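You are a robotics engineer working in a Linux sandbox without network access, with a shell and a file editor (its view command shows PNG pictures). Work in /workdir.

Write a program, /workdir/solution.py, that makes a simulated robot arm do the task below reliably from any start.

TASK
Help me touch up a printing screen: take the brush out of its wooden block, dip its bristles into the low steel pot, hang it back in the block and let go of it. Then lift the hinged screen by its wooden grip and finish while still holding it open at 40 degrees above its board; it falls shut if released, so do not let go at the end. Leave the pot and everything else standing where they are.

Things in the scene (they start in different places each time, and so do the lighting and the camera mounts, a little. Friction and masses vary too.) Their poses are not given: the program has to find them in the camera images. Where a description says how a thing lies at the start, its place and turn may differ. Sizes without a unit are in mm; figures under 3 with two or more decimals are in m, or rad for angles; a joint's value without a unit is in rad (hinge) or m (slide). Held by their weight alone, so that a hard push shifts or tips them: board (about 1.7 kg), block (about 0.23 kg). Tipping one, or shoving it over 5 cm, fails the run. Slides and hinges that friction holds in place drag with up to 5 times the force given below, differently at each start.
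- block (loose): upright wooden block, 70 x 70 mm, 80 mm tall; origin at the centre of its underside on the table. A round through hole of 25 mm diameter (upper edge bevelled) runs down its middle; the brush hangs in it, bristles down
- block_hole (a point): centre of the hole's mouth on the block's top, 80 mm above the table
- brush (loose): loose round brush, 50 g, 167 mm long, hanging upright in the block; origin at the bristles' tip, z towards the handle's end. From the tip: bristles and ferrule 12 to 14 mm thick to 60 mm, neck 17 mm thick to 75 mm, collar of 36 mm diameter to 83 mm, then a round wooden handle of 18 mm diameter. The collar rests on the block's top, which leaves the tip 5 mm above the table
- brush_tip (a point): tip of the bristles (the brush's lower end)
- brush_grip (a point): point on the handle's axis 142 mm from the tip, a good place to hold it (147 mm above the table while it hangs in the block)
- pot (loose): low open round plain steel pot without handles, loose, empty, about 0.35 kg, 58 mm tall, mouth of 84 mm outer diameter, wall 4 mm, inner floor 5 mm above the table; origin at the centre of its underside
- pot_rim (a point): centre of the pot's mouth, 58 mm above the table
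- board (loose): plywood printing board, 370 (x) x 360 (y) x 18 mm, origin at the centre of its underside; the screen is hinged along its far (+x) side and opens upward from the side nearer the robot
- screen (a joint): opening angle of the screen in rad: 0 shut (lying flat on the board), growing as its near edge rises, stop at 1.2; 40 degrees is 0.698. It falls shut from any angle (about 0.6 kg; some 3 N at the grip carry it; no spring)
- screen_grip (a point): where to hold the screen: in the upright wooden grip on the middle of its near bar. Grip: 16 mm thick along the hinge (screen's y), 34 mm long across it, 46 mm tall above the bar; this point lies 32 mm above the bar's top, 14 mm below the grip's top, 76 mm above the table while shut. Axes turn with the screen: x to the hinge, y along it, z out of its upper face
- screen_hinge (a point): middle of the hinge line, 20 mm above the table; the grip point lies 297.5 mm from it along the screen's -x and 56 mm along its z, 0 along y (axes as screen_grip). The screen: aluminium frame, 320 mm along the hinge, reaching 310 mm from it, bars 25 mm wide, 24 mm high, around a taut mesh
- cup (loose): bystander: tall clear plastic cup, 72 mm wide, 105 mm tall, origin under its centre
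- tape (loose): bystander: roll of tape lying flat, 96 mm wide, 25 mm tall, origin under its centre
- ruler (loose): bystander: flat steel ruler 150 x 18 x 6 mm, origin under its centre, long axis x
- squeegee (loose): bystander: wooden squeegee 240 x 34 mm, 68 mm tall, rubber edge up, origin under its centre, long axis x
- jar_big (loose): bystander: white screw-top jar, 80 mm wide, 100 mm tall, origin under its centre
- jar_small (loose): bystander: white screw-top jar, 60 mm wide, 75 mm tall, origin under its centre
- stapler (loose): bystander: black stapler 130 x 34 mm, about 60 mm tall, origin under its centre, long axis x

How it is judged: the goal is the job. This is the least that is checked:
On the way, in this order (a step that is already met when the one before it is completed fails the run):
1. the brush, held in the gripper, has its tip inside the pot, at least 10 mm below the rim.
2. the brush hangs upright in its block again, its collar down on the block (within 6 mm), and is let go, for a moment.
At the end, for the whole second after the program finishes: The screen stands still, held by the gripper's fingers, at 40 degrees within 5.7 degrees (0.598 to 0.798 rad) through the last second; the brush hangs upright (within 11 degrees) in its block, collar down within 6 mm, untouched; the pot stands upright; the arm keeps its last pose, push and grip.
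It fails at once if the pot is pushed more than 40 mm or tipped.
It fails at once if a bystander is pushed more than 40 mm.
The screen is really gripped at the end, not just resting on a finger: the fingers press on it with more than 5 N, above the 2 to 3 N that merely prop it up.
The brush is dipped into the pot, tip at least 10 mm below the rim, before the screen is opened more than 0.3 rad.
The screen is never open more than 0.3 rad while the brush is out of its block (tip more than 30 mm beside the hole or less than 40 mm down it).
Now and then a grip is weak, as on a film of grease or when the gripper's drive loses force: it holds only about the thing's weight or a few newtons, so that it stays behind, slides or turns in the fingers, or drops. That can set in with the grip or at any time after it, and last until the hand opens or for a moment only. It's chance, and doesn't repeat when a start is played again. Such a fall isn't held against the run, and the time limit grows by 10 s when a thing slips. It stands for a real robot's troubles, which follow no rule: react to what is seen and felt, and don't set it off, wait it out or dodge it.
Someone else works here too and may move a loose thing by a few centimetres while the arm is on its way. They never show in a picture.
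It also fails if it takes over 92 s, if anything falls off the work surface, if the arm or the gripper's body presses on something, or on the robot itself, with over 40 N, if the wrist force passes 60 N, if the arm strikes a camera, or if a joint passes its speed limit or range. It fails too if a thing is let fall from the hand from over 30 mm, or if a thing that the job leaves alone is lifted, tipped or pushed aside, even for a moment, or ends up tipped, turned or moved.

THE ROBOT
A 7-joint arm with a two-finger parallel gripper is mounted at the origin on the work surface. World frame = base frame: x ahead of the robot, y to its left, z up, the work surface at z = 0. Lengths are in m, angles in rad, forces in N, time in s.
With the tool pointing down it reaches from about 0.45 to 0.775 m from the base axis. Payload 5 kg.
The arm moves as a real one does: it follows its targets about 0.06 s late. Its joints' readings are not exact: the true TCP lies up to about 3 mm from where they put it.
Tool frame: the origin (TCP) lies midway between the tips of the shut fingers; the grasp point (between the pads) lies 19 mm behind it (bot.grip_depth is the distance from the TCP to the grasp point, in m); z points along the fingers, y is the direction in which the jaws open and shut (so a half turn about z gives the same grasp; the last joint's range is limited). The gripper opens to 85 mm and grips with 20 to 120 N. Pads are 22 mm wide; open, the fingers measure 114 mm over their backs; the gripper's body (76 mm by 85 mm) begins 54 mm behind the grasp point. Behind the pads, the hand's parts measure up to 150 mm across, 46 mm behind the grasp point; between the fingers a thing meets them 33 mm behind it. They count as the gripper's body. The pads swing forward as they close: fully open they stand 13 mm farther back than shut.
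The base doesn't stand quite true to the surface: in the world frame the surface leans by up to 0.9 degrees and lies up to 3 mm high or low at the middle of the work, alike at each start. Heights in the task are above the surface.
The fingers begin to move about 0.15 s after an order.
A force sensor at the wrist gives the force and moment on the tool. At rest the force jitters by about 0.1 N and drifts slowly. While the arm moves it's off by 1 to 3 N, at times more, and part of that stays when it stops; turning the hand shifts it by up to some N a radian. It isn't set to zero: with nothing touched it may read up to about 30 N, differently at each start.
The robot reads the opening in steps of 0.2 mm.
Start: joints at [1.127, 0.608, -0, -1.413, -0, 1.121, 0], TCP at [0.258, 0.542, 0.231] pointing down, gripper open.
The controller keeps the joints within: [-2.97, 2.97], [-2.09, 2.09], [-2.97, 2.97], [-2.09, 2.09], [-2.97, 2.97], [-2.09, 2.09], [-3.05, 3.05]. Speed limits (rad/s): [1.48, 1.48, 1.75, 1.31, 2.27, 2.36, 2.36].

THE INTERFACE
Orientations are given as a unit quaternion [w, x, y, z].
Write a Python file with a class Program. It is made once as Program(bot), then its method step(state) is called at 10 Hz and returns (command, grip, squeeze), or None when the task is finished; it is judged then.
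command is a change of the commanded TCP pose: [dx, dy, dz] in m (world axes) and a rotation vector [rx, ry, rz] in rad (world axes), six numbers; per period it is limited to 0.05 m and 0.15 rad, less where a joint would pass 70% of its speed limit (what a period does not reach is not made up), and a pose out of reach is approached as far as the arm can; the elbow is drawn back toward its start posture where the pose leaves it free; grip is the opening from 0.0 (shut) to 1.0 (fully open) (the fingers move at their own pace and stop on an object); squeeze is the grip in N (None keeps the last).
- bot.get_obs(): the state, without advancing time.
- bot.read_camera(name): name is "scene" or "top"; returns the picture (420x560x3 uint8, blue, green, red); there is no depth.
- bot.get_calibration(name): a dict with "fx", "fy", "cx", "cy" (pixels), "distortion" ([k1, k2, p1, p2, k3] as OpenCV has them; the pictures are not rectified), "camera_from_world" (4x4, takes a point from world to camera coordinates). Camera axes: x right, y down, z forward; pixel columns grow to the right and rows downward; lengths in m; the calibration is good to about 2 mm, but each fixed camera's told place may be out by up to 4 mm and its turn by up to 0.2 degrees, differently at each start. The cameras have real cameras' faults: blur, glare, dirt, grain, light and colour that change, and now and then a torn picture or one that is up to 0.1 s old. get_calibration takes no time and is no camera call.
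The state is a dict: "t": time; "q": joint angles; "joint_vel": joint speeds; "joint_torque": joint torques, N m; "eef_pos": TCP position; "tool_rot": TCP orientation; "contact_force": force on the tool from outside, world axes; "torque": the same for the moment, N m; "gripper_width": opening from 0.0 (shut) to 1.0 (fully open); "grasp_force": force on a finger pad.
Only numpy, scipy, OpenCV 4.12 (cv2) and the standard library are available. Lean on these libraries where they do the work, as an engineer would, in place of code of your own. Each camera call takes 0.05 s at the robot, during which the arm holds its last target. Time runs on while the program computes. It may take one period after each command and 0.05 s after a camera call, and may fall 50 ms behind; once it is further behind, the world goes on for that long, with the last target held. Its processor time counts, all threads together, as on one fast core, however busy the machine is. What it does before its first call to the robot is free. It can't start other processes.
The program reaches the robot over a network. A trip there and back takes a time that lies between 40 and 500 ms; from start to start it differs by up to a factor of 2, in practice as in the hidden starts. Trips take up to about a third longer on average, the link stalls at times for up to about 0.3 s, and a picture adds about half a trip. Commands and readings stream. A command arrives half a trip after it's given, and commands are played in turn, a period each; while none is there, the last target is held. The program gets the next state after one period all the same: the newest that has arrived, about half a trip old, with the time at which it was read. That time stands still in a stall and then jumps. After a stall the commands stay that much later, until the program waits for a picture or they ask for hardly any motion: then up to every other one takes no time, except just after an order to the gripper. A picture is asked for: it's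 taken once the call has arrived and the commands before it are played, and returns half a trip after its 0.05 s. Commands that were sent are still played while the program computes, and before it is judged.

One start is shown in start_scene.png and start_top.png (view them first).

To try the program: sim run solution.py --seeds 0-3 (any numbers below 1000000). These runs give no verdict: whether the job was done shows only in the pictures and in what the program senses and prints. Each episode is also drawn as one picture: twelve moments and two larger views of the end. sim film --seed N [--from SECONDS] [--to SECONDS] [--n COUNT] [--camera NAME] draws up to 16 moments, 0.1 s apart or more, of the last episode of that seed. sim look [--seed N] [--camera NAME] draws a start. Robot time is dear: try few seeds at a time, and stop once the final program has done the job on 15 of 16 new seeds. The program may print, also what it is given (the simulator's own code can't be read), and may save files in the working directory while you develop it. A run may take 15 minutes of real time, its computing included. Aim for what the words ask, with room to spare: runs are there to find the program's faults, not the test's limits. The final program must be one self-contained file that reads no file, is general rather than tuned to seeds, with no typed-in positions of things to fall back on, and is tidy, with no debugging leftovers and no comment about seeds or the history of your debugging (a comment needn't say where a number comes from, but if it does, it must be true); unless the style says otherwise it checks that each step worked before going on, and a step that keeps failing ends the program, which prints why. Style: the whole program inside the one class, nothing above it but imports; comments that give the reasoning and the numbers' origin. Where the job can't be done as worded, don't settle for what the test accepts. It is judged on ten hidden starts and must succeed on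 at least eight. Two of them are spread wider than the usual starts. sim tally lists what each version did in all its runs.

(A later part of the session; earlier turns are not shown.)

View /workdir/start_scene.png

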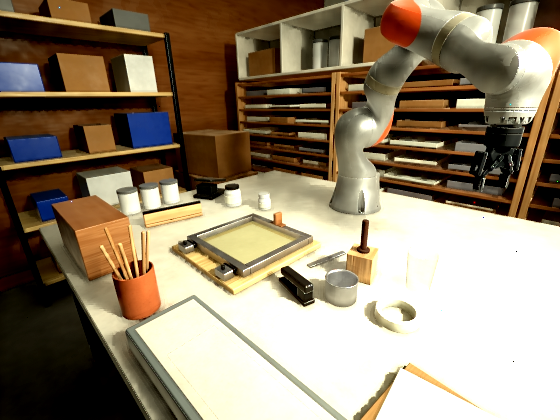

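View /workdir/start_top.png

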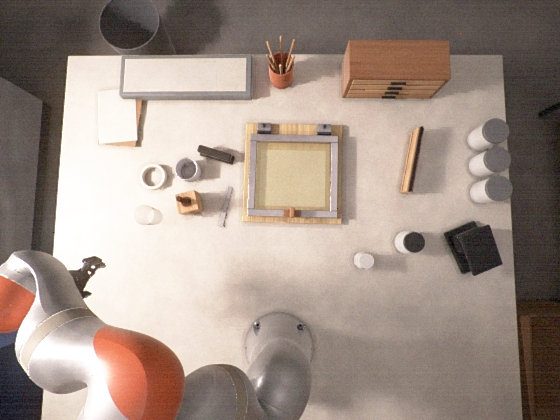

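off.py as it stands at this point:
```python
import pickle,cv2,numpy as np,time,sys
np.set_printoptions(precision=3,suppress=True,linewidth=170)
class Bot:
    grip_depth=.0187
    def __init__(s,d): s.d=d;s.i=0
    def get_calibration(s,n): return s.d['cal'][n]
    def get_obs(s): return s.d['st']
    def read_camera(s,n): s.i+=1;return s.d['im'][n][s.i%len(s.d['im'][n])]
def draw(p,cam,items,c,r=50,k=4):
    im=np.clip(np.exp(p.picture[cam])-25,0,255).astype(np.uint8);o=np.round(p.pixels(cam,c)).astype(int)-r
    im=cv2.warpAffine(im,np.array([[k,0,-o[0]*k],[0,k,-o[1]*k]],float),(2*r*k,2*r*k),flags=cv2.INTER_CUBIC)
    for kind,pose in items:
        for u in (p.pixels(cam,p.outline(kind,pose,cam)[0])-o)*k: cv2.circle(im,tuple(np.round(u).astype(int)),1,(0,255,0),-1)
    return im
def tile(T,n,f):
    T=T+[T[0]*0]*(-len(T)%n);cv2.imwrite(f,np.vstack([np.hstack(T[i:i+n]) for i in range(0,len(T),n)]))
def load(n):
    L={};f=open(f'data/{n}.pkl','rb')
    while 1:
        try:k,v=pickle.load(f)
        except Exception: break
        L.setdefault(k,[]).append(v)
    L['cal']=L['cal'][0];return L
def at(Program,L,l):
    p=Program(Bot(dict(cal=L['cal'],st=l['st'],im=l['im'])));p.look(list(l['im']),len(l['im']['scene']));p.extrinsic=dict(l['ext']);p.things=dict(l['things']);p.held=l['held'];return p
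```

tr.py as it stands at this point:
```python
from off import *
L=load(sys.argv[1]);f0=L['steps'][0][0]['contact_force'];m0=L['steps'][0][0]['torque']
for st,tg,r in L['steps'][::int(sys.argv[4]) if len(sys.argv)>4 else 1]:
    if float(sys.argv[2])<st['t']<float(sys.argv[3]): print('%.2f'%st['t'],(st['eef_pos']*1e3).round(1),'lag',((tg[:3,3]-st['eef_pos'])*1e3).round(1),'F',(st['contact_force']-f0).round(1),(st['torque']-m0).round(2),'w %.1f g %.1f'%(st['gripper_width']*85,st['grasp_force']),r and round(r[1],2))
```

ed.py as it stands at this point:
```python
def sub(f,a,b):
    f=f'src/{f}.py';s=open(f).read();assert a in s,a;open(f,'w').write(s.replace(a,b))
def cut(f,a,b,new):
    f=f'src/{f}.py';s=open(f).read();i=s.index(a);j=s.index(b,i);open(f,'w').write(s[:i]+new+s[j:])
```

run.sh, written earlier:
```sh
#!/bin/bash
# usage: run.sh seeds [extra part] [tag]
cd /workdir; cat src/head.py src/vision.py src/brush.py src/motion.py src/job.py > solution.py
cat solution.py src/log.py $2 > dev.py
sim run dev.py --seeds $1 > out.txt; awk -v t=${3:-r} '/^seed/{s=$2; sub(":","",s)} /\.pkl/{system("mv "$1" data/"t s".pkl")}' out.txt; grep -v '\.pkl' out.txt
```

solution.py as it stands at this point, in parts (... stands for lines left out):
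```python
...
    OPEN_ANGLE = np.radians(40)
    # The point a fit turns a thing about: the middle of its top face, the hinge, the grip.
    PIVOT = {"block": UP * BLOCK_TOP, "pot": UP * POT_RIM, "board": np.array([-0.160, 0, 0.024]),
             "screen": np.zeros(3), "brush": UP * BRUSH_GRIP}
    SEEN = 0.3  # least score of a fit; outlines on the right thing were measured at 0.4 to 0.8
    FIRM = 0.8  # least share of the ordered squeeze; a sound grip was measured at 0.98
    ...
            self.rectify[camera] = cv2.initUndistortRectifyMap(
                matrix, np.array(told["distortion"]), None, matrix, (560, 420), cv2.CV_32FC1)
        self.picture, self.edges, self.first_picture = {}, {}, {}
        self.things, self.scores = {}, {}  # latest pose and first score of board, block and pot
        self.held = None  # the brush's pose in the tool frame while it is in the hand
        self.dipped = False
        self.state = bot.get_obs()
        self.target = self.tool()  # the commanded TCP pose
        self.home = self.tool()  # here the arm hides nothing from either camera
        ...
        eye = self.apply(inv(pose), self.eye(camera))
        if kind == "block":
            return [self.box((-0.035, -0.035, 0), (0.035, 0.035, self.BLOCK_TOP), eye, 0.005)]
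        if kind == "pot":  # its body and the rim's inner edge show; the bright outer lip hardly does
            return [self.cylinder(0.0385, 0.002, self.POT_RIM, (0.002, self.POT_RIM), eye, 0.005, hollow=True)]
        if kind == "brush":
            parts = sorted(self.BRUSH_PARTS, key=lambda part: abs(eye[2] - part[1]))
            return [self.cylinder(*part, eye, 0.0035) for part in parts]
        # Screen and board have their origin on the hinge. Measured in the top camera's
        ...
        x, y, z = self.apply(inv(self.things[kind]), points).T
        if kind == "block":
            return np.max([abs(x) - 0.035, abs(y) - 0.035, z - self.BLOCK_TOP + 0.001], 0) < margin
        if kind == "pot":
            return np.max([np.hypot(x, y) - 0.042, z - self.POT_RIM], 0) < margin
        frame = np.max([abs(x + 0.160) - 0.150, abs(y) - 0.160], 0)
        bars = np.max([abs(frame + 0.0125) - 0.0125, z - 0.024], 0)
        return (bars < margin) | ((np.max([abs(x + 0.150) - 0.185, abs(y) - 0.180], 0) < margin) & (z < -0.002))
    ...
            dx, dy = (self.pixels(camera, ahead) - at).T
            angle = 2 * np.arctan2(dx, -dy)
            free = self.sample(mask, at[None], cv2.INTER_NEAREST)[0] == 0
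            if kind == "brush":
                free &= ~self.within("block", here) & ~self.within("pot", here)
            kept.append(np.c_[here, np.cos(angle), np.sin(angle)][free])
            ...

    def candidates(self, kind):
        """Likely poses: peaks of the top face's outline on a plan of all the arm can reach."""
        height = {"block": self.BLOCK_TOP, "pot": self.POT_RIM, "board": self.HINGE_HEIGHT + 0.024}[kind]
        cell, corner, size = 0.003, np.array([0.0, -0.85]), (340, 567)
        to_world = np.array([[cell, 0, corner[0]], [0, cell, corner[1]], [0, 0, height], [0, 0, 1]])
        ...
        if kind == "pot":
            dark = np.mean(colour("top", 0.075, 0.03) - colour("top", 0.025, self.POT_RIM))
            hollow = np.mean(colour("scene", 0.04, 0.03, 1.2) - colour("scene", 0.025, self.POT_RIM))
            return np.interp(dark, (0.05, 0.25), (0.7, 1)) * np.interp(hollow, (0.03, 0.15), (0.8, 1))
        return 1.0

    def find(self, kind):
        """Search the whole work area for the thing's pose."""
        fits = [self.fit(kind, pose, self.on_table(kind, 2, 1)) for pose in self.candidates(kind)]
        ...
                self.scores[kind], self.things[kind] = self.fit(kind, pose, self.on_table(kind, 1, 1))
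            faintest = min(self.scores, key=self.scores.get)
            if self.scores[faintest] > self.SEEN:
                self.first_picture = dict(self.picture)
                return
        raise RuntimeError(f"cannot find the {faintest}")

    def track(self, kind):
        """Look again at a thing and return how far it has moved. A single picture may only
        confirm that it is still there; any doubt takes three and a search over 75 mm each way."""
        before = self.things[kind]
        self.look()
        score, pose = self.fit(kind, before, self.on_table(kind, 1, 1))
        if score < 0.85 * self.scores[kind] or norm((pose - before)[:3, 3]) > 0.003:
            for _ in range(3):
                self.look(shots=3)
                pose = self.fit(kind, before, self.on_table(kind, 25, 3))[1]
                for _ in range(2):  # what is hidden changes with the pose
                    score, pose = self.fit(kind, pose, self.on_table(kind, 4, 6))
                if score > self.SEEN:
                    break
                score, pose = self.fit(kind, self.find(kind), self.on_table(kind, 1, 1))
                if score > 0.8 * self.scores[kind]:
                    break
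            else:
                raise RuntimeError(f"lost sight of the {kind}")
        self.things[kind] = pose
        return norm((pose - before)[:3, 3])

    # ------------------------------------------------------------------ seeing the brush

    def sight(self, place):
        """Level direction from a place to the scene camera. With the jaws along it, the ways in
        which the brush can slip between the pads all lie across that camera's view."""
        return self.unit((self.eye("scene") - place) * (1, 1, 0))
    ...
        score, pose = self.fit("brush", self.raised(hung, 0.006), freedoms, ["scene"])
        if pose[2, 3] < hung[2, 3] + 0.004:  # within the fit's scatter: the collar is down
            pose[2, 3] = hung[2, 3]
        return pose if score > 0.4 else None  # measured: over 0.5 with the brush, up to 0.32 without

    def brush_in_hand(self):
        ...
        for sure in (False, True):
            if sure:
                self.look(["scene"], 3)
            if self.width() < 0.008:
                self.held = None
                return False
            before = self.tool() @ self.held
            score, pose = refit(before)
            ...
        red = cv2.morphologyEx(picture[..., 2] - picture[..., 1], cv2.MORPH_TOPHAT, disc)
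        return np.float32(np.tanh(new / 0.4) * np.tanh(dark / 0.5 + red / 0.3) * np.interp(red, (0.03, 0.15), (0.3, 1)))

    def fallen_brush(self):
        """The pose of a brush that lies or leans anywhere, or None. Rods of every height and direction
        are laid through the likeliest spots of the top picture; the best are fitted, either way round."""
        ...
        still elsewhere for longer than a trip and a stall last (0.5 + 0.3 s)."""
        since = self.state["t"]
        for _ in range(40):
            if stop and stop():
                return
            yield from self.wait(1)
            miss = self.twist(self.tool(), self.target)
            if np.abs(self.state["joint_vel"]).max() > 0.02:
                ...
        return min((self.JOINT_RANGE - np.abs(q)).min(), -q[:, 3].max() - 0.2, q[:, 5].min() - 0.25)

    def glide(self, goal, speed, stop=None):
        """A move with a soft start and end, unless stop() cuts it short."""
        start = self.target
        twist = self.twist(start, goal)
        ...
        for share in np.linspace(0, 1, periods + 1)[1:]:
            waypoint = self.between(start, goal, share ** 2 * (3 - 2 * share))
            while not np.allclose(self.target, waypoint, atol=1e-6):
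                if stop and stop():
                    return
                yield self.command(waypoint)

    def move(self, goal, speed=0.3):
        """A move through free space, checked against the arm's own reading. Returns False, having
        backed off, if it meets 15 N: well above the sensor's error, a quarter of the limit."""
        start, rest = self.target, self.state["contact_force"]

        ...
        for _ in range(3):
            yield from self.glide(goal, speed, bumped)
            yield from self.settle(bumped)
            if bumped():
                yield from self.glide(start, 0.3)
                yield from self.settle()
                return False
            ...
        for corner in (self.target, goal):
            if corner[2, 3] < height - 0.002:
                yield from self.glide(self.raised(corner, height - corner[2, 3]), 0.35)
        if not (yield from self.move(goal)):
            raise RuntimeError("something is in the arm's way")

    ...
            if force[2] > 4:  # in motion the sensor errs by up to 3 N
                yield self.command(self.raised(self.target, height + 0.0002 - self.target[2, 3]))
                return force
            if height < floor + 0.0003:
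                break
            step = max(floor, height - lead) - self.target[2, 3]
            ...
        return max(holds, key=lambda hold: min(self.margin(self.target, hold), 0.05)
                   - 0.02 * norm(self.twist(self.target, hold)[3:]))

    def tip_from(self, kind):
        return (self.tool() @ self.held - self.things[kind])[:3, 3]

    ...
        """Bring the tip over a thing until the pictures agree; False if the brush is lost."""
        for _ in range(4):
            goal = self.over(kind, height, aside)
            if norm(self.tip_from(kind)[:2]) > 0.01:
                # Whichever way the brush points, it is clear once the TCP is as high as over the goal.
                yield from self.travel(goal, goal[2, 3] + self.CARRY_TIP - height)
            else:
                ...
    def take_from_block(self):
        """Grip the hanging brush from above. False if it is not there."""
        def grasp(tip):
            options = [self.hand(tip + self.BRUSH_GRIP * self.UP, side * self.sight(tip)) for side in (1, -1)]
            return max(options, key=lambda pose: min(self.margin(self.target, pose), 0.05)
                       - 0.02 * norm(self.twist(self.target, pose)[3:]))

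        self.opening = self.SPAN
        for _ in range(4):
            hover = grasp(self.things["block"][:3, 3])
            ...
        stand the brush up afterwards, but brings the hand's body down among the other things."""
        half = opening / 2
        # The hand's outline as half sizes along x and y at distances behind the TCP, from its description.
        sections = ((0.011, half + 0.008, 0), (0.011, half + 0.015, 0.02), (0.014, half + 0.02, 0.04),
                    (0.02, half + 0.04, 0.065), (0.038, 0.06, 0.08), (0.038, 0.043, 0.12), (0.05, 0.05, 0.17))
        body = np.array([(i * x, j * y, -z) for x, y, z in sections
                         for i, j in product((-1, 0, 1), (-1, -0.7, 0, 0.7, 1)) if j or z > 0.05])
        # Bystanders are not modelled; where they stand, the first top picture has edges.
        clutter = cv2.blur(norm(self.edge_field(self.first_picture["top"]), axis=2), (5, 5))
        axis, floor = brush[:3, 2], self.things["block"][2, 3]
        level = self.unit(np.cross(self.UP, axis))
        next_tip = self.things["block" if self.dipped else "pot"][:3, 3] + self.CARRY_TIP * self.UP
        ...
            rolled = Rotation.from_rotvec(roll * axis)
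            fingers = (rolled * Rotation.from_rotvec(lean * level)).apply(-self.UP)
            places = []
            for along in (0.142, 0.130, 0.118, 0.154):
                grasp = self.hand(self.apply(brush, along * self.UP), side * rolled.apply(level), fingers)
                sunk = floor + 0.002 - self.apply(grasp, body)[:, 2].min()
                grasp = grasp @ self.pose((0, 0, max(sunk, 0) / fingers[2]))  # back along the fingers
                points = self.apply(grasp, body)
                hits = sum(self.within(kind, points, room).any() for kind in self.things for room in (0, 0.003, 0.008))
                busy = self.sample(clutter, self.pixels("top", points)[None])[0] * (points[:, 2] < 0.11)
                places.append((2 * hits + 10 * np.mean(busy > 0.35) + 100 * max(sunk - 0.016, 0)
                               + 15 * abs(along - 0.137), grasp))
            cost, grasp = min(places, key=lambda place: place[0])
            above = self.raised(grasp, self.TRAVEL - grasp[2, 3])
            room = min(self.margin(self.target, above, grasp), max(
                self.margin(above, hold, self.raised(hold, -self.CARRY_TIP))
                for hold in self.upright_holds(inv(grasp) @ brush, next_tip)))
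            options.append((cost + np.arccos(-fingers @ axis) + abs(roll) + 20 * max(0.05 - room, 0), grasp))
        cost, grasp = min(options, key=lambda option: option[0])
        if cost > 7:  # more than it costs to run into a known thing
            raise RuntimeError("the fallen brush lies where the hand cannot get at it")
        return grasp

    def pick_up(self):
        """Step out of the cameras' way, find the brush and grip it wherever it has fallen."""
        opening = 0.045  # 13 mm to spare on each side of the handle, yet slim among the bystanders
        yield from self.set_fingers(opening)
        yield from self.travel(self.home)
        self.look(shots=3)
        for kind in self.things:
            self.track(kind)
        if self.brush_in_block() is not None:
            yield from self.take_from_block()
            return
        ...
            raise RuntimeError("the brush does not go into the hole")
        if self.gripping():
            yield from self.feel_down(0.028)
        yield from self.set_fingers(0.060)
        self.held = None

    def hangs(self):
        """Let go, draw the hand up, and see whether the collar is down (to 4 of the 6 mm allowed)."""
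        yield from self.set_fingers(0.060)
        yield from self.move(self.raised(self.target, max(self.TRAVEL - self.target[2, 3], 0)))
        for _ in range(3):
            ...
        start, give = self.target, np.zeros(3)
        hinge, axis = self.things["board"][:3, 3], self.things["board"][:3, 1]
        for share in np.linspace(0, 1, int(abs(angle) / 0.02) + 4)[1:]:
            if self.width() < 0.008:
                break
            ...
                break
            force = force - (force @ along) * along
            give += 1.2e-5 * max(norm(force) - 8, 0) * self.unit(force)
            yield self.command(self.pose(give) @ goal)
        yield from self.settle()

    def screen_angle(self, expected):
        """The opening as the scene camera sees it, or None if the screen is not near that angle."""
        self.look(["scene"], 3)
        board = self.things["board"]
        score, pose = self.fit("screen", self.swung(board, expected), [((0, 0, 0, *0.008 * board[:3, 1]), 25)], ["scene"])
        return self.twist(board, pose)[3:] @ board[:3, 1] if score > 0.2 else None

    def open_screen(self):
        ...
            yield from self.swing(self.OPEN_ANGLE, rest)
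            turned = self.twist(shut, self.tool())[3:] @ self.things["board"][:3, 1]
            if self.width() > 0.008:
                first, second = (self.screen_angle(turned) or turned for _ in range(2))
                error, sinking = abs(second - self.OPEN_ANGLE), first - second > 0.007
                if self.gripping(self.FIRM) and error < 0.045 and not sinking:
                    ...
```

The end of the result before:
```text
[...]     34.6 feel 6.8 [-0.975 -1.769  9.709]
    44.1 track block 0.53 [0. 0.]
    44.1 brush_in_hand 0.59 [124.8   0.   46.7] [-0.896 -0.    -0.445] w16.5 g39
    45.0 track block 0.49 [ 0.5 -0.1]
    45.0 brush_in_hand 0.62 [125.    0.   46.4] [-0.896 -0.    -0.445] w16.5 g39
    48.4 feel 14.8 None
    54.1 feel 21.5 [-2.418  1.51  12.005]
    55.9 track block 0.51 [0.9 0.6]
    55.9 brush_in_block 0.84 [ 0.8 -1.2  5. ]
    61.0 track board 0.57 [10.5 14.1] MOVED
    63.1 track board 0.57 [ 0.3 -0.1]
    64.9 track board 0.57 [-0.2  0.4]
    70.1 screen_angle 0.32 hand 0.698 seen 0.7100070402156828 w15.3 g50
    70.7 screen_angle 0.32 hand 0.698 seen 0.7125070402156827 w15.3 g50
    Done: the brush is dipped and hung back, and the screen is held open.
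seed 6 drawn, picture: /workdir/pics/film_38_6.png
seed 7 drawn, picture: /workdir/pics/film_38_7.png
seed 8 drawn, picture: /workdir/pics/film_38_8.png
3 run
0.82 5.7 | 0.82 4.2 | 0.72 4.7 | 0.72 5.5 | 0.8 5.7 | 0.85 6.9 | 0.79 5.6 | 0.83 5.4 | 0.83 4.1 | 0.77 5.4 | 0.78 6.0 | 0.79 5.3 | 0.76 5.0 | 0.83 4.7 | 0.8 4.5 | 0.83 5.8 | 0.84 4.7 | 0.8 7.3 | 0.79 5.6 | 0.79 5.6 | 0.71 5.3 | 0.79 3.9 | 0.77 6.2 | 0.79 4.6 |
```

```bash
cd /workdir; cat > t6.py <<'E'
from off import *
from solution import Program
T=[]
for n in sys.argv[1:]:
    L=load(n);p0=at(Program,L,L['looks'][0])
    l=[l for l in L['looks'] if np.linalg.norm(l['st']['eef_pos']-p0.state['eef_pos'])<.05 and 'top' in l['im']][-1]
    p=at(Program,L,l);p.first_picture=p0.picture;b=p.fallen_brush();print(b[:3,3],b[:3,2])
    for c in p.CAMERAS: T+=[draw(p,c,k,p.apply(b,[0,0,.1]),45,5) for k in([],[('brush',b)])]
tile(T,4,'pics/a.png')
E
python3 t6.py d6 d7 d8; python3 tr.py d6 31.5 33; sim film --seed 6 --from 31.5 --to 32.5 --n 4 --camera scene
```

View /workdir/pics/a.png

View /workdir/pics/film_38_7.png

```text
[0.576 0.379 0.062] [ 0.403  0.862 -0.307]
[0.44  0.329 0.066] [-0.826  0.561  0.045]
[0.52  0.191 0.086] [ 0.33  -0.889 -0.319]
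31.57 [638.8 511.6  73. ] lag [-0.  -0.  -8.2] F [-0.7  0.3  0.2] [0.   0.27 0.11] w 45.0 g 0.0 0.53
31.67 [638.8 511.7  71.5] lag [ -0.   -0.1 -12.2] F [-0.3  0.4 -0.2] [0.02 0.28 0.12] w 45.0 g 0.0 0.53
31.77 [638.8 511.7  68.1] lag [ -0.   -0.1 -15.1] F [-0.7 -0.   0.1] [-0.01  0.28  0.11] w 45.0 g 0.0 0.53
31.87 [638.8 511.7  63.3] lag [ -0.  -0. -17.] F [ 0.  -0.1  0.5] [0.   0.26 0.12] w 45.0 g 0.0 0.53
31.97 [638.8 511.6  57.5] lag [ -0.   -0.  -17.9] F [-0.6  0.   0.2] [-0.01  0.26  0.12] w 45.0 g 0.0 0.53
32.07 [638.8 511.6  51.1] lag [ -0.   -0.  -17.8] F [-0.2  0.7  0.9] [-0.01  0.27  0.1 ] w 45.0 g 0.0 0.53
32.17 [638.8 511.6  44.3] lag [ -0.    0.  -16.6] F [-0.2  0.3  0.2] [-0.    0.28  0.12] w 45.0 g 0.0 0.53
32.27 [638.8 511.6  37.8] lag [ -0.    0.  -14.5] F [-0.4 -0.2  0.1] [-0.    0.28  0.13] w 45.0 g 0.0 0.53
32.37 [638.8 511.6  31.7] lag [  0.   -0.  -11.3] F [-2.2 -0.9 11.6] [-0.23  0.1   0.08] w 45.0 g 6.0 0.53
picture: /workdir/pics/part_1_6.png
```

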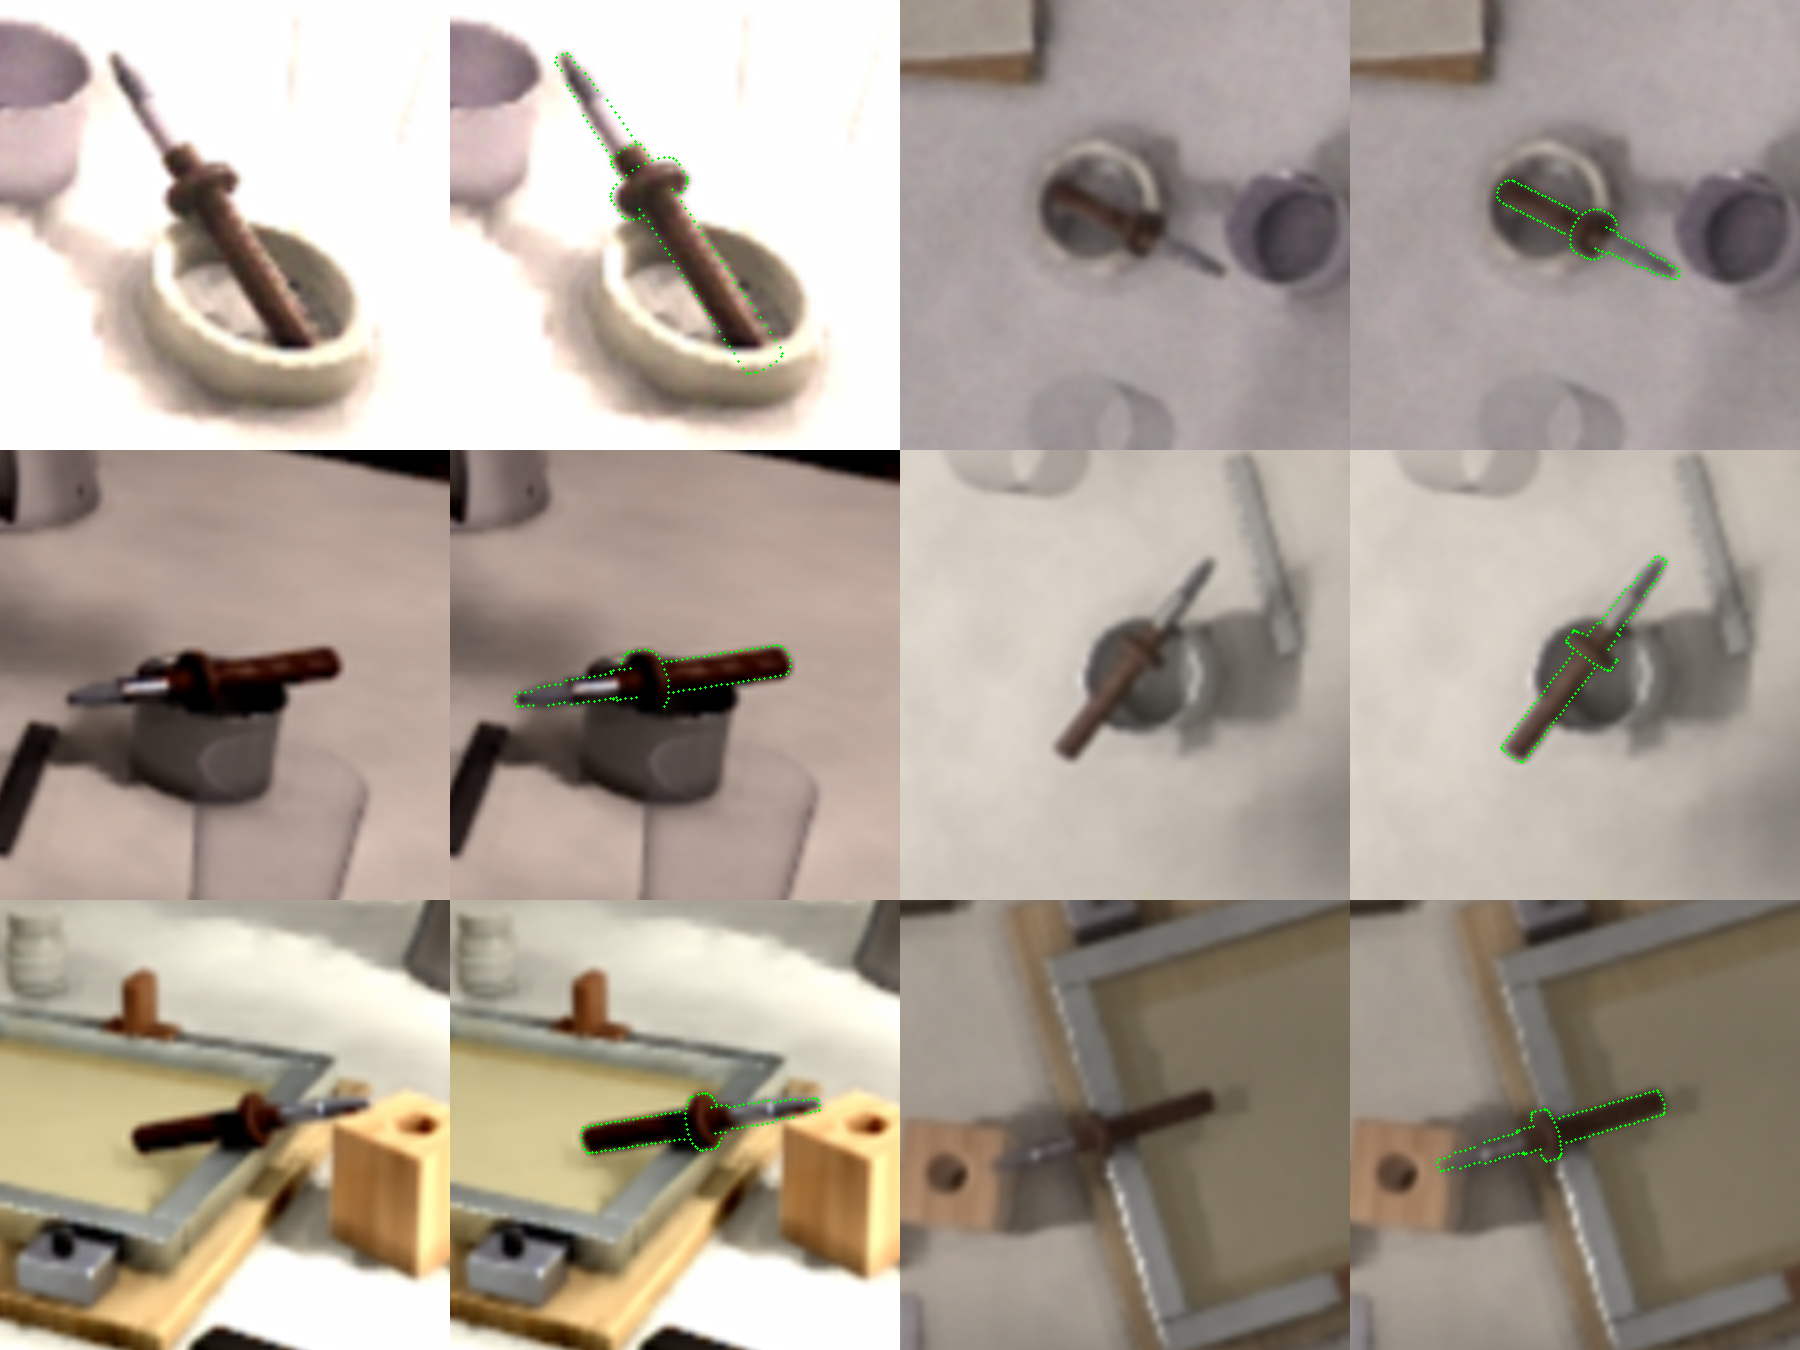

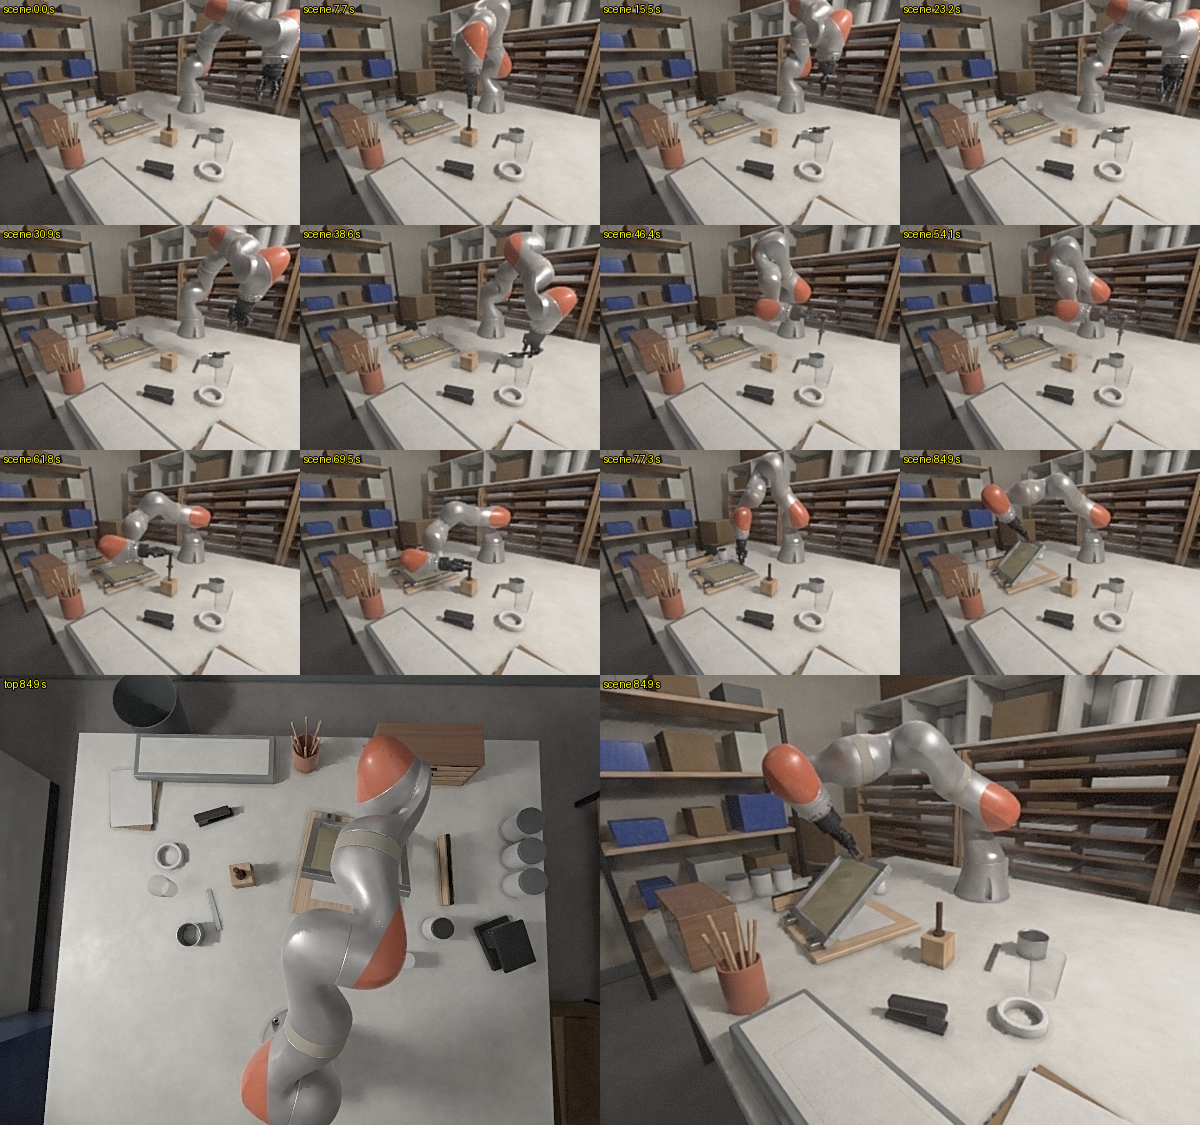

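```bash
cd /workdir; python3 - <<'E'
from ed import *
sub('head','''"screen": np.zeros(3), "brush"''','''"tape": UP * 0.025, "screen": np.zeros(3), "brush"''')
sub('head','# latest pose and first score of board, block and pot','# latest pose and first score of the standing things')
sub('vision','''        if kind == "brush":
            parts =''','''        if kind == "tape":  # its hole is 76 mm wide in the pictures
            return [self.cylinder(0.038, 0.024, 0.025, [0.025], eye, 0.005, hollow=True),
                    self.cylinder(0.048, 0, 0.025, (0, 0.025), eye, 0.005, hollow=True)]
        if kind == "brush":
            parts =''')
sub('vision','''        frame = np.max(''','''        if kind == "tape":
            return np.max([abs(np.hypot(x, y) - 0.043) - 0.005, z - 0.025], 0) < margin
        frame = np.max(''')
sub('vision','''        height = {"block": self.BLOCK_TOP, "pot": self.POT_RIM, "board": self.HINGE_HEIGHT + 0.024}[kind]''','''        height = self.PIVOT[kind][2] + (self.HINGE_HEIGHT if kind == "board" else 0)''')
sub('vision','''        if kind == "pot":
            around = np.exp''','''        if kind in ("pot", "tape"):  # the pot's mouth and the tape's hole are equally wide
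            around = np.exp''')
sub('vision','''(0.03, 0.15), (0.8, 1))
''','''(0.03, 0.15), (0.8, 1))
        if kind == "tape":
            return float(not self.within("pot", pose[:3, 3]))
''')
cut('vision','    def track','        self.things[kind] = pose\n        return norm','''    def track(self, kind):
        """Look again at a thing and return how far it has moved. A single picture may only confirm
        that it is still there. Any doubt takes three, and a search 75 mm each way, then everywhere.
        The old place keeps a head start, since glare or the arm may merely be veiling the thing."""
        def refit(pose, shifts=1, turns=1):
            return self.fit(kind, pose, self.on_table(kind, shifts, turns))

        before = self.things[kind]
        self.look()
        score, pose = refit(before)
        if score < 0.85 * self.scores[kind] or norm((pose - before)[:3, 3]) > 0.003:
            for _ in range(3):
                self.look(shots=3)
                score, pose = refit(before)
                moved = refit(refit(refit(before, 25, 3)[1], 4, 6)[1])  # what is hidden changes with the pose
                if moved[0] > max(score + 0.05, self.SEEN):
                    score, pose = moved
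                if score < 0.6 * self.scores[kind]:
                    moved = refit(self.find(kind))
                    if moved[0] > max(0.85 * self.scores[kind], 0.47):  # the big jar passes for the pot up to 0.43
                        score, pose = moved
                if score > self.SEEN:
                    break
            if score < self.SEEN / 2:
                raise RuntimeError(f"lost sight of the {kind}")
''')
sub('motion','''unless stop() cuts it short."""''','''unless stop() or the loss of the brush cuts it short."""''')
sub('motion','''                if stop and stop():
                    return
                yield self.command(waypoint)''','''                if self.dropped() or (stop and stop()):
                    return
                yield self.command(waypoint)''')
sub('motion','''Returns False, having
        backed off, if it meets 15 N: well above the sensor's error, a quarter of the limit.''','''Returns False if the
        brush is lost, or, having backed off, if it meets 15 N: well above the sensor's error.''')
sub('motion','            if bumped():\n','            if bumped() or self.dropped():\n')
sub('motion','if not (yield from self.move(goal)):','if not (yield from self.move(goal)) and not self.dropped():')
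sub('motion','if height < floor + 0.0003:','if height < floor + 0.0003 or self.dropped():')
sub('motion','''    def hand(''','''    def dropped(self):
        """Have the fingers shut where the brush should be?"""
        return self.held is not None and self.width() < 0.011

    def hand(''')
sub('brush','if self.width() < 0.008:','if self.dropped():')
sub('brush','''score > 0.4 else None  # measured: over 0.5 with the brush, up to 0.32 without''','''score > 0.45 else None  # measured: over 0.7 with the brush, about 0.1 without''')
sub('brush','''    def fallen_brush''','''    def clutter(self, points):
        """Share of the points that are low and over some bystander: where the first top picture has edges."""
        busy = self.sample(self.busy, self.pixels("top", points)[None])[0] > 0.3
        return np.mean(busy & (points[:, 2] < 0.11))

    def fallen_brush''')
sub('vision','''                self.first_picture = dict(self.picture)
''','''                self.first_picture = dict(self.picture)
                self.busy = cv2.blur(norm(self.edges["top"], axis=2), (5, 5))
''')
sub('head','''        self.things, self.scores''','''        self.busy = None  # edge density of the first top picture
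        self.things, self.scores''')
cut('job','        # Bystanders are not modelled','        axis, floor','')
cut('job','                busy = self.sample','            cost, grasp = min(places','''                places.append((2 * hits + 10 * self.clutter(points) + 100 * max(sunk - 0.016, 0)
                               + 15 * abs(along - 0.137), grasp))
''')
sub('job','(0.142, 0.130, 0.118, 0.154)','(0.154, 0.142, 0.130, 0.118, 0.106)')
sub('job','''        sections = ((0.011, half + 0.008, 0), (0.011, half + 0.015, 0.02), (0.014, half + 0.02, 0.04),
                    (0.02, half + 0.04, 0.065), (0.038, 0.06, 0.08), (0.038, 0.043, 0.12), (0.05, 0.05, 0.17))''','''        sections = ((0.011, half + 0.008, 0), (0.011, half + 0.012, 0.01), (0.011, half + 0.015, 0.02),
                    (0.014, half + 0.02, 0.04), (0.02, half + 0.04, 0.065),
                    (0.038, 0.06, 0.08), (0.038, 0.043, 0.12), (0.05, 0.05, 0.17))''')
sub('job','''            options.append((cost + np.arccos(-fingers @ axis) + abs(roll) + 20 * max(0.05 - room, 0), grasp))''','''            slant = np.arccos(-fingers @ axis)  # of the hand once the brush stands; past 1.3 the wrist hangs low
            options.append((cost + slant + 3 * max(slant - 1.3, 0) + abs(roll) + 20 * max(0.05 - room, 0), grasp))''')
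sub('job','cost > 7:  # more than it costs to run into a known thing','cost > 7.5:  # what an otherwise good grasp costs if it runs into a known thing')
sub('job','''        for kind in self.things:
            self.track(kind)
''','''        for kind in ("board", "block", "pot"):
            self.track(kind)
        self.things["tape"] = self.find("tape")  # the one bystander that the brush can land in
''')
sub('job','''        yield from self.travel(self.home)
        self.look(shots=3)
''','''        yield from self.travel(self.home)
''')
sub('job','opening = 0.045  # 13 mm','opening = 0.038  # 10 mm')
cut('job','    def over(','    def tip_from','''    def handiest(self, poses):
        """Of equivalent TCP poses, the one that is in reach, has its wrist clear and is the least turn away."""
        wrist = np.array(list(product((-0.07, 0, 0.07), (-0.07, 0, 0.07), (-0.2, -0.27, -0.34))))
        return max(poses, key=lambda pose: min(self.margin(self.target, pose), 0.05)
                   - 0.5 * self.clutter(self.apply(pose, wrist) - (pose[2, 3] - self.BRUSH_GRIP) * self.UP)
                   - 0.02 * norm(self.twist(self.target, pose)[3:]))

    def over(self, kind, height, aside=0.0):
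        """The TCP pose that puts the tip on a thing's axis (or that far towards the camera).
        Once the brush is there, the hand keeps to the side it is on."""
        foot = self.things[kind][:3, 3]
        holds = self.upright_holds(self.held, foot + height * self.UP + aside * self.sight(foot))
        nearest = min(holds, key=lambda hold: norm(self.twist(self.target, hold)[3:]))
        there = norm(self.tip_from(kind)[:2]) < 0.06 and norm(self.twist(self.target, nearest)[3:]) < 0.5
        return nearest if there else self.handiest(holds)

''')
cut('job','            options = [self.hand(tip','        self.opening = self.SPAN','''            return self.handiest([self.hand(tip + self.BRUSH_GRIP * self.UP, side * self.sight(tip))
                                  for side in (1, -1)])

''')
sub('job','''            if norm(self.tip_from(kind)[:2]) > 0.01:
''','''            if norm(self.tip_from(kind)[:2]) > 0.01 or norm(self.twist(self.target, goal)[3:]) > 0.2:
''')
cut('job','    def hang(','    def hangs','''    def insert(self, aside):
        """Lower the brush, feeling past the places where it could land on the block: tip, neck, collar.
        False if it is still in the hand but would not go in."""
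        if not (yield from self.move(self.over("block", self.BLOCK_TOP + 0.006, aside), 0.05)):
            return self.dropped()
        if (yield from self.feel_down(0.015)) is not None:
            return False
        self.look(["scene"])
        if self.brush_in_hand():
            # The neck arrives 15 mm before the collar; stop 6 mm short of that.
            free = max(self.tip_from("block")[2] - self.HUNG_TIP - 0.021, 0)
            if not (yield from self.move(self.raised(self.target, -free), 0.04)):
                return self.dropped()
            yield from self.feel_down(0.028)
        return True

    def hang(self):
        """Put the brush back. The camera cannot tell an error along its line of sight,
        so retries step along that line, unless the block turns out to have been moved."""
        if not (yield from self.line_up("block", self.CARRY_TIP)):
            return
        asides = [0, 0.005, -0.005, 0.010, -0.010]
        for _ in range(len(asides)):
            if not (yield from self.line_up("block", self.BLOCK_TOP + 0.015, asides[0])):
                return
            above = self.target
            if (yield from self.insert(asides[0])):
                return
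            yield from self.glide(above, 0.1)
            if self.track("block") < 0.005:
                asides.pop(0)
        raise RuntimeError("the brush does not go into the hole")

''')
sub('job','''        yield from self.set_fingers(0.060)
        yield from self.move(self.raised''','''        self.held = None
        yield from self.set_fingers(0.060)
        yield from self.move(self.raised''')
sub('job','''            yield self.command(self.pose(give) @ goal)
''','''            goal = self.pose(give) @ goal
            while not np.allclose(self.target, goal, atol=1e-6):
                yield self.command(goal)
''')
sub('job','''or None if the screen is not near that angle."""''','''or the expected one if glare hides the frame."""''')
sub('job','''        score, pose = self.fit("screen", self.swung(board, expected), [((0, 0, 0, *0.008 * board[:3, 1]), 25)], ["scene"])
''','''        about_hinge = [((0, 0, 0, *0.008 * board[:3, 1]), 25)]  # 0.2 rad each way: further off, it has left the pads
        score, pose = self.fit("screen", self.swung(board, expected), about_hinge, ["scene"])
''')
sub('job','score > 0.2 else None','score > 0.2 else expected')
sub('job','(self.screen_angle(turned) or turned for _ in range(2))','self.screen_angle(turned), self.screen_angle(turned)')
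E
cat > src/drop2.py <<'E'
P2=Program
class Program(P2):
    n=9;done=()
    def step(s,st):
        r=super().step(st)
        if not r: return r
        ev=None
        if s.held is not None:
            b=s.tip_from('block')
            if not s.dipped and s.target[2,3]>.133: ev='stay'
            if s.dipped and norm(b[:2])<.01 and b[2]<.069: ev='hole'
        elif s.dipped and s.opening==0 and .15<st['eef_pos'][2] and s.squeeze==50: ev='screen'
        if ev and ev not in s.done: s.done+=(ev,);s.n=0;print('%.1f'%st['t'],'INJECT',ev)
        if s.n<3:
            s.n+=1;return r[0],.26,r[2]
        return r
E
python3 tr.py r5 35 41 4
./run.sh 9-10 src/drop2.py e | grep -v 'track.*\]$'; ./run.sh 11-14 src/drop.py d| grep -v 'track.*\]$'
```

```text
35.43 [451.5 -57.6  58.7] lag [-0.  -0.   0.5] F [ 0.4 -0.4  0.1] [-0.13  0.03 -0.4 ] w 70.0 g 0.0 0.0
35.83 [451.5 -57.6  58.7] lag [-0.  -0.   0.5] F [ 0.5 -0.5 -0. ] [-0.11  0.02 -0.39] w 39.5 g 0.0 0.0
36.23 [451.6 -57.7  58.9] lag [ 0.2 -0.   2.1] F [-1.4 -1.4  8.4] [-0.11  0.42 -0.43] w 15.3 g 49.2 0.0
36.63 [452.1 -57.8  63.2] lag [ 1.6 -0.5 10.7] F [ 1.4 -1.  -4.4] [-0.01 -0.37 -0.45] w 15.1 g 48.7 0.0
37.03 [455.  -58.6  79.2] lag [ 3.4 -1.2 17. ] F [ 3.  -1.7 -4.6] [-0.1  -0.7  -0.41] w 15.1 g 48.7 0.0
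37.43 [460.8 -60.5 103.7] lag [ 6.2 -2.  20.8] F [ 2.3 -1.9 -5.3] [-0.03 -0.75 -0.33] w 15.1 g 48.7 0.0
37.83 [470.5 -63.6 133. ] lag [ 9.1 -2.9 22. ] F [ 2.2 -1.9 -6.7] [ 0.03 -0.86 -0.26] w 15.1 g 48.7 0.0
38.23 [484.3 -67.9 163.4] lag [11.3 -3.6 20.8] F [ 2.3 -2.3 -6.8] [ 0.13 -0.94 -0.22] w 15.1 g 48.7 0.0
38.63 [500.9 -73.2 191.5] lag [12.  -3.9 17.7] F [ 2.4 -1.9 -8.6] [ 0.23 -1.05 -0.16] w 15.1 g 48.8 0.0
39.03 [518.1 -78.6 214.7] lag [10.5 -3.4 13.2] F [ 2.6 -1.8 -9.6] [ 0.19 -1.37 -0.16] w 15.1 g 48.9 0.0
39.43 [532.7 -83.2 231.2] lag [ 6.7 -2.2  7.9] F [ 2.1 -2.2 -9.4] [ 0.28 -1.51 -0.14] w 15.1 g 48.9 0.0
39.83 [541.2 -85.9 239.7] lag [ 1.  -0.3  2. ] F [ 2.5 -1.7 -9.9] [ 0.19 -1.72 -0.14] w 15.1 g 49.0 0.0
40.23 [542.3 -86.3 240.7] lag [-0.1 -0.   0.9] F [ 2.3 -1.4 -9.8] [ 0.23 -1.72 -0.13] w 15.1 g 49.0 0.0
40.63 [542.3 -86.2 240.7] lag [-0.1 -0.   0.9] F [ 2.4 -1.4 -9.9] [ 0.24 -1.72 -0.16] w 15.1 g 49.0 0.0
seed 9: stopped at 28.07 s: the force at the wrist passed 60 N (28.07 s, 0.85 s of it while the program computed)
  peaks (forces smoothed over 0.04 s; joint_speed as a share of its limit): {'wrist_N': 64.57, 'joint_speed': 0.53}
  printed:
    1.3 survey {'board': (np.float64(0.54), [0.781, -0.034, 0.018]), 'block': (np.float64(0.44), [0.521, 0.385, 0.004]), 'pot': (np.float64(0.72), [0.459, 0.216, 0.0])}
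    6.5 brush_in_block 0.78 [ 0.5 -1.   5. ]
    8.8 INJECT stay
    10.2 BUMP
    10.7 brush_in_hand LOST
    11.1 brush_in_block 0.78 [ 0.4 -1.   5. ]
    12.2 brush_in_block 0.78 [ 0.4 -1.   5. ]
    17.6 brush_in_hand 0.6 [  0.3   6.6 123.3] [-0. -0. -1.] w17.0 g39
    19.3 brush_in_hand 0.54 [  0.8   6.6 123.3] [-0. -0. -1.] w17.0 g39
    22.0 brush_in_hand 0.7 [  0.7   6.6 123.3] [-0. -0. -1.] w17.0 g39
    22.9 brush_in_hand 0.69 [  0.1   6.6 123.3] [-0. -0. -1.] w17.0 g39
    26.6 feel 14.8 None
    26.8 brush_in_hand 0.65 [  0.3   6.6 123.3] [-0. -0. -1.] w17.0 g39
    27.2 INJECT hole
seed 10: stopped at 31.99 s: the force at the wrist passed 60 N (31.99 s, 1.02 s of it while the program computed)
  peaks (forces smoothed over 0.04 s; joint_speed as a share of its limit): {'wrist_N': 63.86, 'joint_speed': 0.61}
  printed:
    1.5 survey {'board': (np.float64(0.54), [0.775, -0.082, 0.019]), 'block': (np.float64(0.61), [0.581, 0.403, 0.0]), 'pot': (np.float64(0.73), [0.431, 0.203, 0.0])}
    7.1 brush_in_block 0.78 [ 0.  -0.1  5. ]
    9.6 INJECT stay
    11.3 BUMP
    11.8 brush_in_hand LOST
    12.3 brush_in_block 0.79 [ 0.1 -0.3  5. ]
    13.6 brush_in_block 0.79 [ 0.1 -0.1  5. ]
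    20.2 brush_in_hand 0.61 [ -0.4  -0.5 123.3] [-0. -0. -1.] w17.0 g39
    22.0 brush_in_hand 0.53 [ -0.1  -0.5 123.3] [-0. -0. -1.] w17.0 g39
    25.4 brush_in_hand 0.67 [ -0.5  -0.5 123.3] [-0. -0. -1.] w17.0 g39
    26.6 brush_in_hand 0.64 [  0.2  -0.5 123.3] [-0. -0. -1.] w17.0 g39
    30.5 feel 15.0 None
    30.7 brush_in_hand 0.62 [ -0.1  -0.5 123.3] [-0. -0. -1.] w17.0 g39
    31.2 INJECT hole
seed 9 drawn, picture: /workdir/pics/film_40_9.png
seed 10 drawn, picture: /workdir/pics/film_40_10.png
2 run
seed 11: ran (78.53 s, 2.3 s of it while the program computed)
  peaks (forces smoothed over 0.04 s; joint_speed as a share of its limit): {'wrist_N': 20.38, 'joint_speed': 0.59}
  printed:
    1.6 survey {'board': (np.float64(0.54), [0.696, -0.178, 0.019]), 'block': (np.float64(0.63), [0.371, 0.296, 0.001]), 'pot': (np.float64(0.58), [0.675, 0.199, 0.0])}
    5.8 brush_in_block 0.81 [ 0.1 -0.1  5. ]
    12.2 brush_in_hand 0.52 [  1.5  -0.  123.3] [ 0. -0. -1.] w17.0 g39
    15.0 brush_in_hand 0.55 [  1.1  -0.  119.5] [-0.002 -0.    -1.   ] w17.0 g39
    16.2 INJECT 2
    17.5 BUMP
    18.1 brush_in_hand LOST
    19.5 brush_in_block 0.04 None
    20.1 brush_in_block 0.04 None
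    20.7 brush_in_block 0.03 None
    21.3 brush_in_block 0.03 None
    27.7 brush_in_block 0.02 None
    29.5 fallen_brush 0.43 (array([0.565, 0.245, 0.026]), array([-0.931,  0.35 , -0.101]))
    31.5 fallen_brush 0.51 (array([0.566, 0.246, 0.024]), array([-0.937,  0.336, -0.095]))
    31.5 plan_pickup [0.466 0.282 0.015] f[ 0.124 -0.404 -0.906] j[-0.347 -0.873  0.341]
    42.5 feel 9.9 None
    51.7 brush_in_hand 0.6 [105.   -0.   15.5] [-0.986  0.    -0.166] w15.7 g39
    52.9 brush_in_hand 0.62 [105.   -0.   15.8] [-0.986  0.    -0.166] w15.7 g39
    57.1 feel 14.9 None
    57.4 brush_in_hand 0.62 [105.1  -0.   15.1] [-0.986  0.    -0.166] w15.7 g39
    63.0 feel 19.2 [ 2.092 -1.477 10.133]
    65.2 brush_in_block 0.79 [ 0.1 -0.3  5. ]
    76.3 screen_angle 0.59 hand 0.698 seen 0.6980568956298973 w15.3 g49
    77.2 screen_angle 0.59 hand 0.698 seen 0.6980568956298973 w15.3 g49
    Done: the brush is dipped and hung back, and the screen is held open.
seed 12: ran (25.1 s, 2.18 s of it while the program computed)
  peaks (forces smoothed over 0.04 s; joint_speed as a share of its limit): {'wrist_N': 7.68, 'joint_speed': 0.53}
  printed:
    1.4 survey {'board': (np.float64(0.54), [0.718, -0.226, 0.019]), 'block': (np.float64(0.54), [0.565, 0.274, 0.0]), 'pot': (np.float64(0.63), [0.427, 0.248, 0.0])}
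    7.1 brush_in_block 0.74 [ 0.5 -0.7  5. ]
    11.5 INJECT 1
    12.8 brush_in_hand LOST
    14.8 brush_in_block 0.14 None
    19.7 brush_in_block 0.15 None
    21.3 fallen_brush 0.52 (array([0.341, 0.309, 0.034]), array([-0.691, -0.703, -0.167]))
    23.3 fallen_brush 0.52 (array([0.341, 0.31 , 0.033]), array([-0.686, -0.71 , -0.157]))
    Giving up: the fallen brush lies where the hand cannot get at it.
seed 13: ran (77.26 s, 2.46 s of it while the program computed)
  peaks (forces smoothed over 0.04 s; joint_speed as a share of its limit): {'wrist_N': 14.38, 'joint_speed': 0.63}; upsets: ['board was moved 32 mm at 60.5 s']
  printed:
    1.3 survey {'board': (np.float64(0.56), [0.746, -0.046, 0.02]), 'block': (np.float64(0.51), [0.6, 0.23, 0.001]), 'pot': (np.float64(0.69), [0.406, 0.298, 0.0])}
    7.5 brush_in_block 0.83 [ 1.  -1.3  5. ]
    11.5 INJECT 1
    12.8 brush_in_hand LOST
    13.2 brush_in_block 0.08 None
    17.8 brush_in_block 0.09 None
    19.2 fallen_brush 0.33 (array([0.364, 0.321, 0.034]), array([-0.922,  0.364, -0.131]))
    20.8 fallen_brush 0.32 (array([0.366, 0.323, 0.02 ]), array([-0.937,  0.347, -0.036]))
    20.8 plan_pickup [0.236 0.371 0.011] f[ 0.663 -0.245 -0.707] j[-0.347 -0.938  0.   ]
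    30.1 feel 9.8 None
    40.8 brush_in_hand 0.56 [108.   -0.   84.3] [-0.773  0.    -0.635] w16.2 g39
    42.0 brush_in_hand 0.57 [107.4  -0.   85.1] [-0.773  0.    -0.635] w14.8 g78
    43.8 brush_in_hand 0.62 [108.3  -0.   84. ] [-0.773  0.    -0.635] w14.8 g78
    46.3 brush_in_hand 0.7 [108.2  -0.   84.1] [-0.773  0.    -0.635] w14.8 g78
    47.2 brush_in_hand 0.64 [107.8  -0.   84.6] [-0.773  0.    -0.635] w14.8 g78
    50.8 feel 14.9 None
    51.0 brush_in_hand 0.62 [108.2  -0.   84.1] [-0.773  0.    -0.635] w14.8 g78
    57.4 feel 23.9 [ 0.734 -0.638  7.806]
    59.1 brush_in_block 0.81 [-0.1  0.2  5. ]
    65.0 track board 0.58 [-17.3 -27.2] MOVED
    75.2 screen_angle 0.33 hand 0.698 seen 0.6804623236620102 w15.1 g49
    75.9 screen_angle 0.33 hand 0.698 seen 0.6804623236620102 w15.1 g49
    Done: the brush is dipped and hung back, and the screen is held open.
seed 14: ran (77.58 s, 2.05 s of it while the program computed)
  peaks (forces smoothed over 0.04 s; joint_speed as a share of its limit): {'wrist_N': 19.19, 'joint_speed': 0.64}
  printed:
    1.5 survey {'board': (np.float64(0.61), [0.741, -0.108, 0.017]), 'block': (np.float64(0.53), [0.382, 0.2, 0.0]), 'pot': (np.float64(0.69), [0.664, 0.238, 0.0])}
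    5.3 brush_in_block 0.8 [ 0.7 -1.3  5. ]
    10.0 INJECT 1
    11.3 BUMP
    11.9 brush_in_hand LOST
    12.4 brush_in_block 0.17 None
    19.1 brush_in_block 0.14 None
    20.8 fallen_brush 0.49 (array([0.544, 0.216, 0.031]), array([-0.061, -0.988, -0.141]))
    22.8 fallen_brush 0.48 (array([0.544, 0.216, 0.032]), array([-0.06 , -0.987, -0.15 ]))
    22.8 plan_pickup [0.538 0.116 0.008] f[ 0.03   0.499 -0.866] j[ 0.998 -0.06   0.   ]
    32.8 feel 9.8 None
    42.6 brush_in_hand 0.74 [92.6  0.  30. ] [-0.915 -0.    -0.403] w16.4 g39
    43.6 brush_in_hand 0.73 [92.5  0.  30.1] [-0.915 -0.    -0.403] w16.4 g39
    45.5 brush_in_hand 0.67 [92.8  0.  29.6] [-0.915 -0.    -0.403] w16.4 g39
    48.6 brush_in_hand 0.63 [92.4  0.  30.6] [-0.915 -0.    -0.403] w16.4 g39
    49.7 brush_in_hand 0.63 [92.4  0.  30.6] [-0.915 -0.    -0.403] w16.4 g39
    53.4 feel 14.8 None
    53.7 brush_in_hand 0.65 [92.7  0.  29.8] [-0.915 -0.    -0.403] w16.4 g39
    59.2 feel 18.9 [0.836 0.896 7.35 ]
    61.2 brush_in_block 0.81 [-0.9  1.5  5. ]
    75.4 screen_angle 0.44 hand 0.699 seen 0.6920448899603084 w15.3 g49
    76.2 screen_angle 0.43 hand 0.699 seen 0.6930448899603082 w15.3 g49
    Done: the brush is dipped and hung back, and the screen is held open.
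seed 11 drawn, picture: /workdir/pics/film_44_11.png
seed 12 drawn, picture: /workdir/pics/film_44_12.png
seed 13 drawn, picture: /workdir/pics/film_44_13.png
seed 14 drawn, picture: /workdir/pics/film_44_14.png
4 run
```

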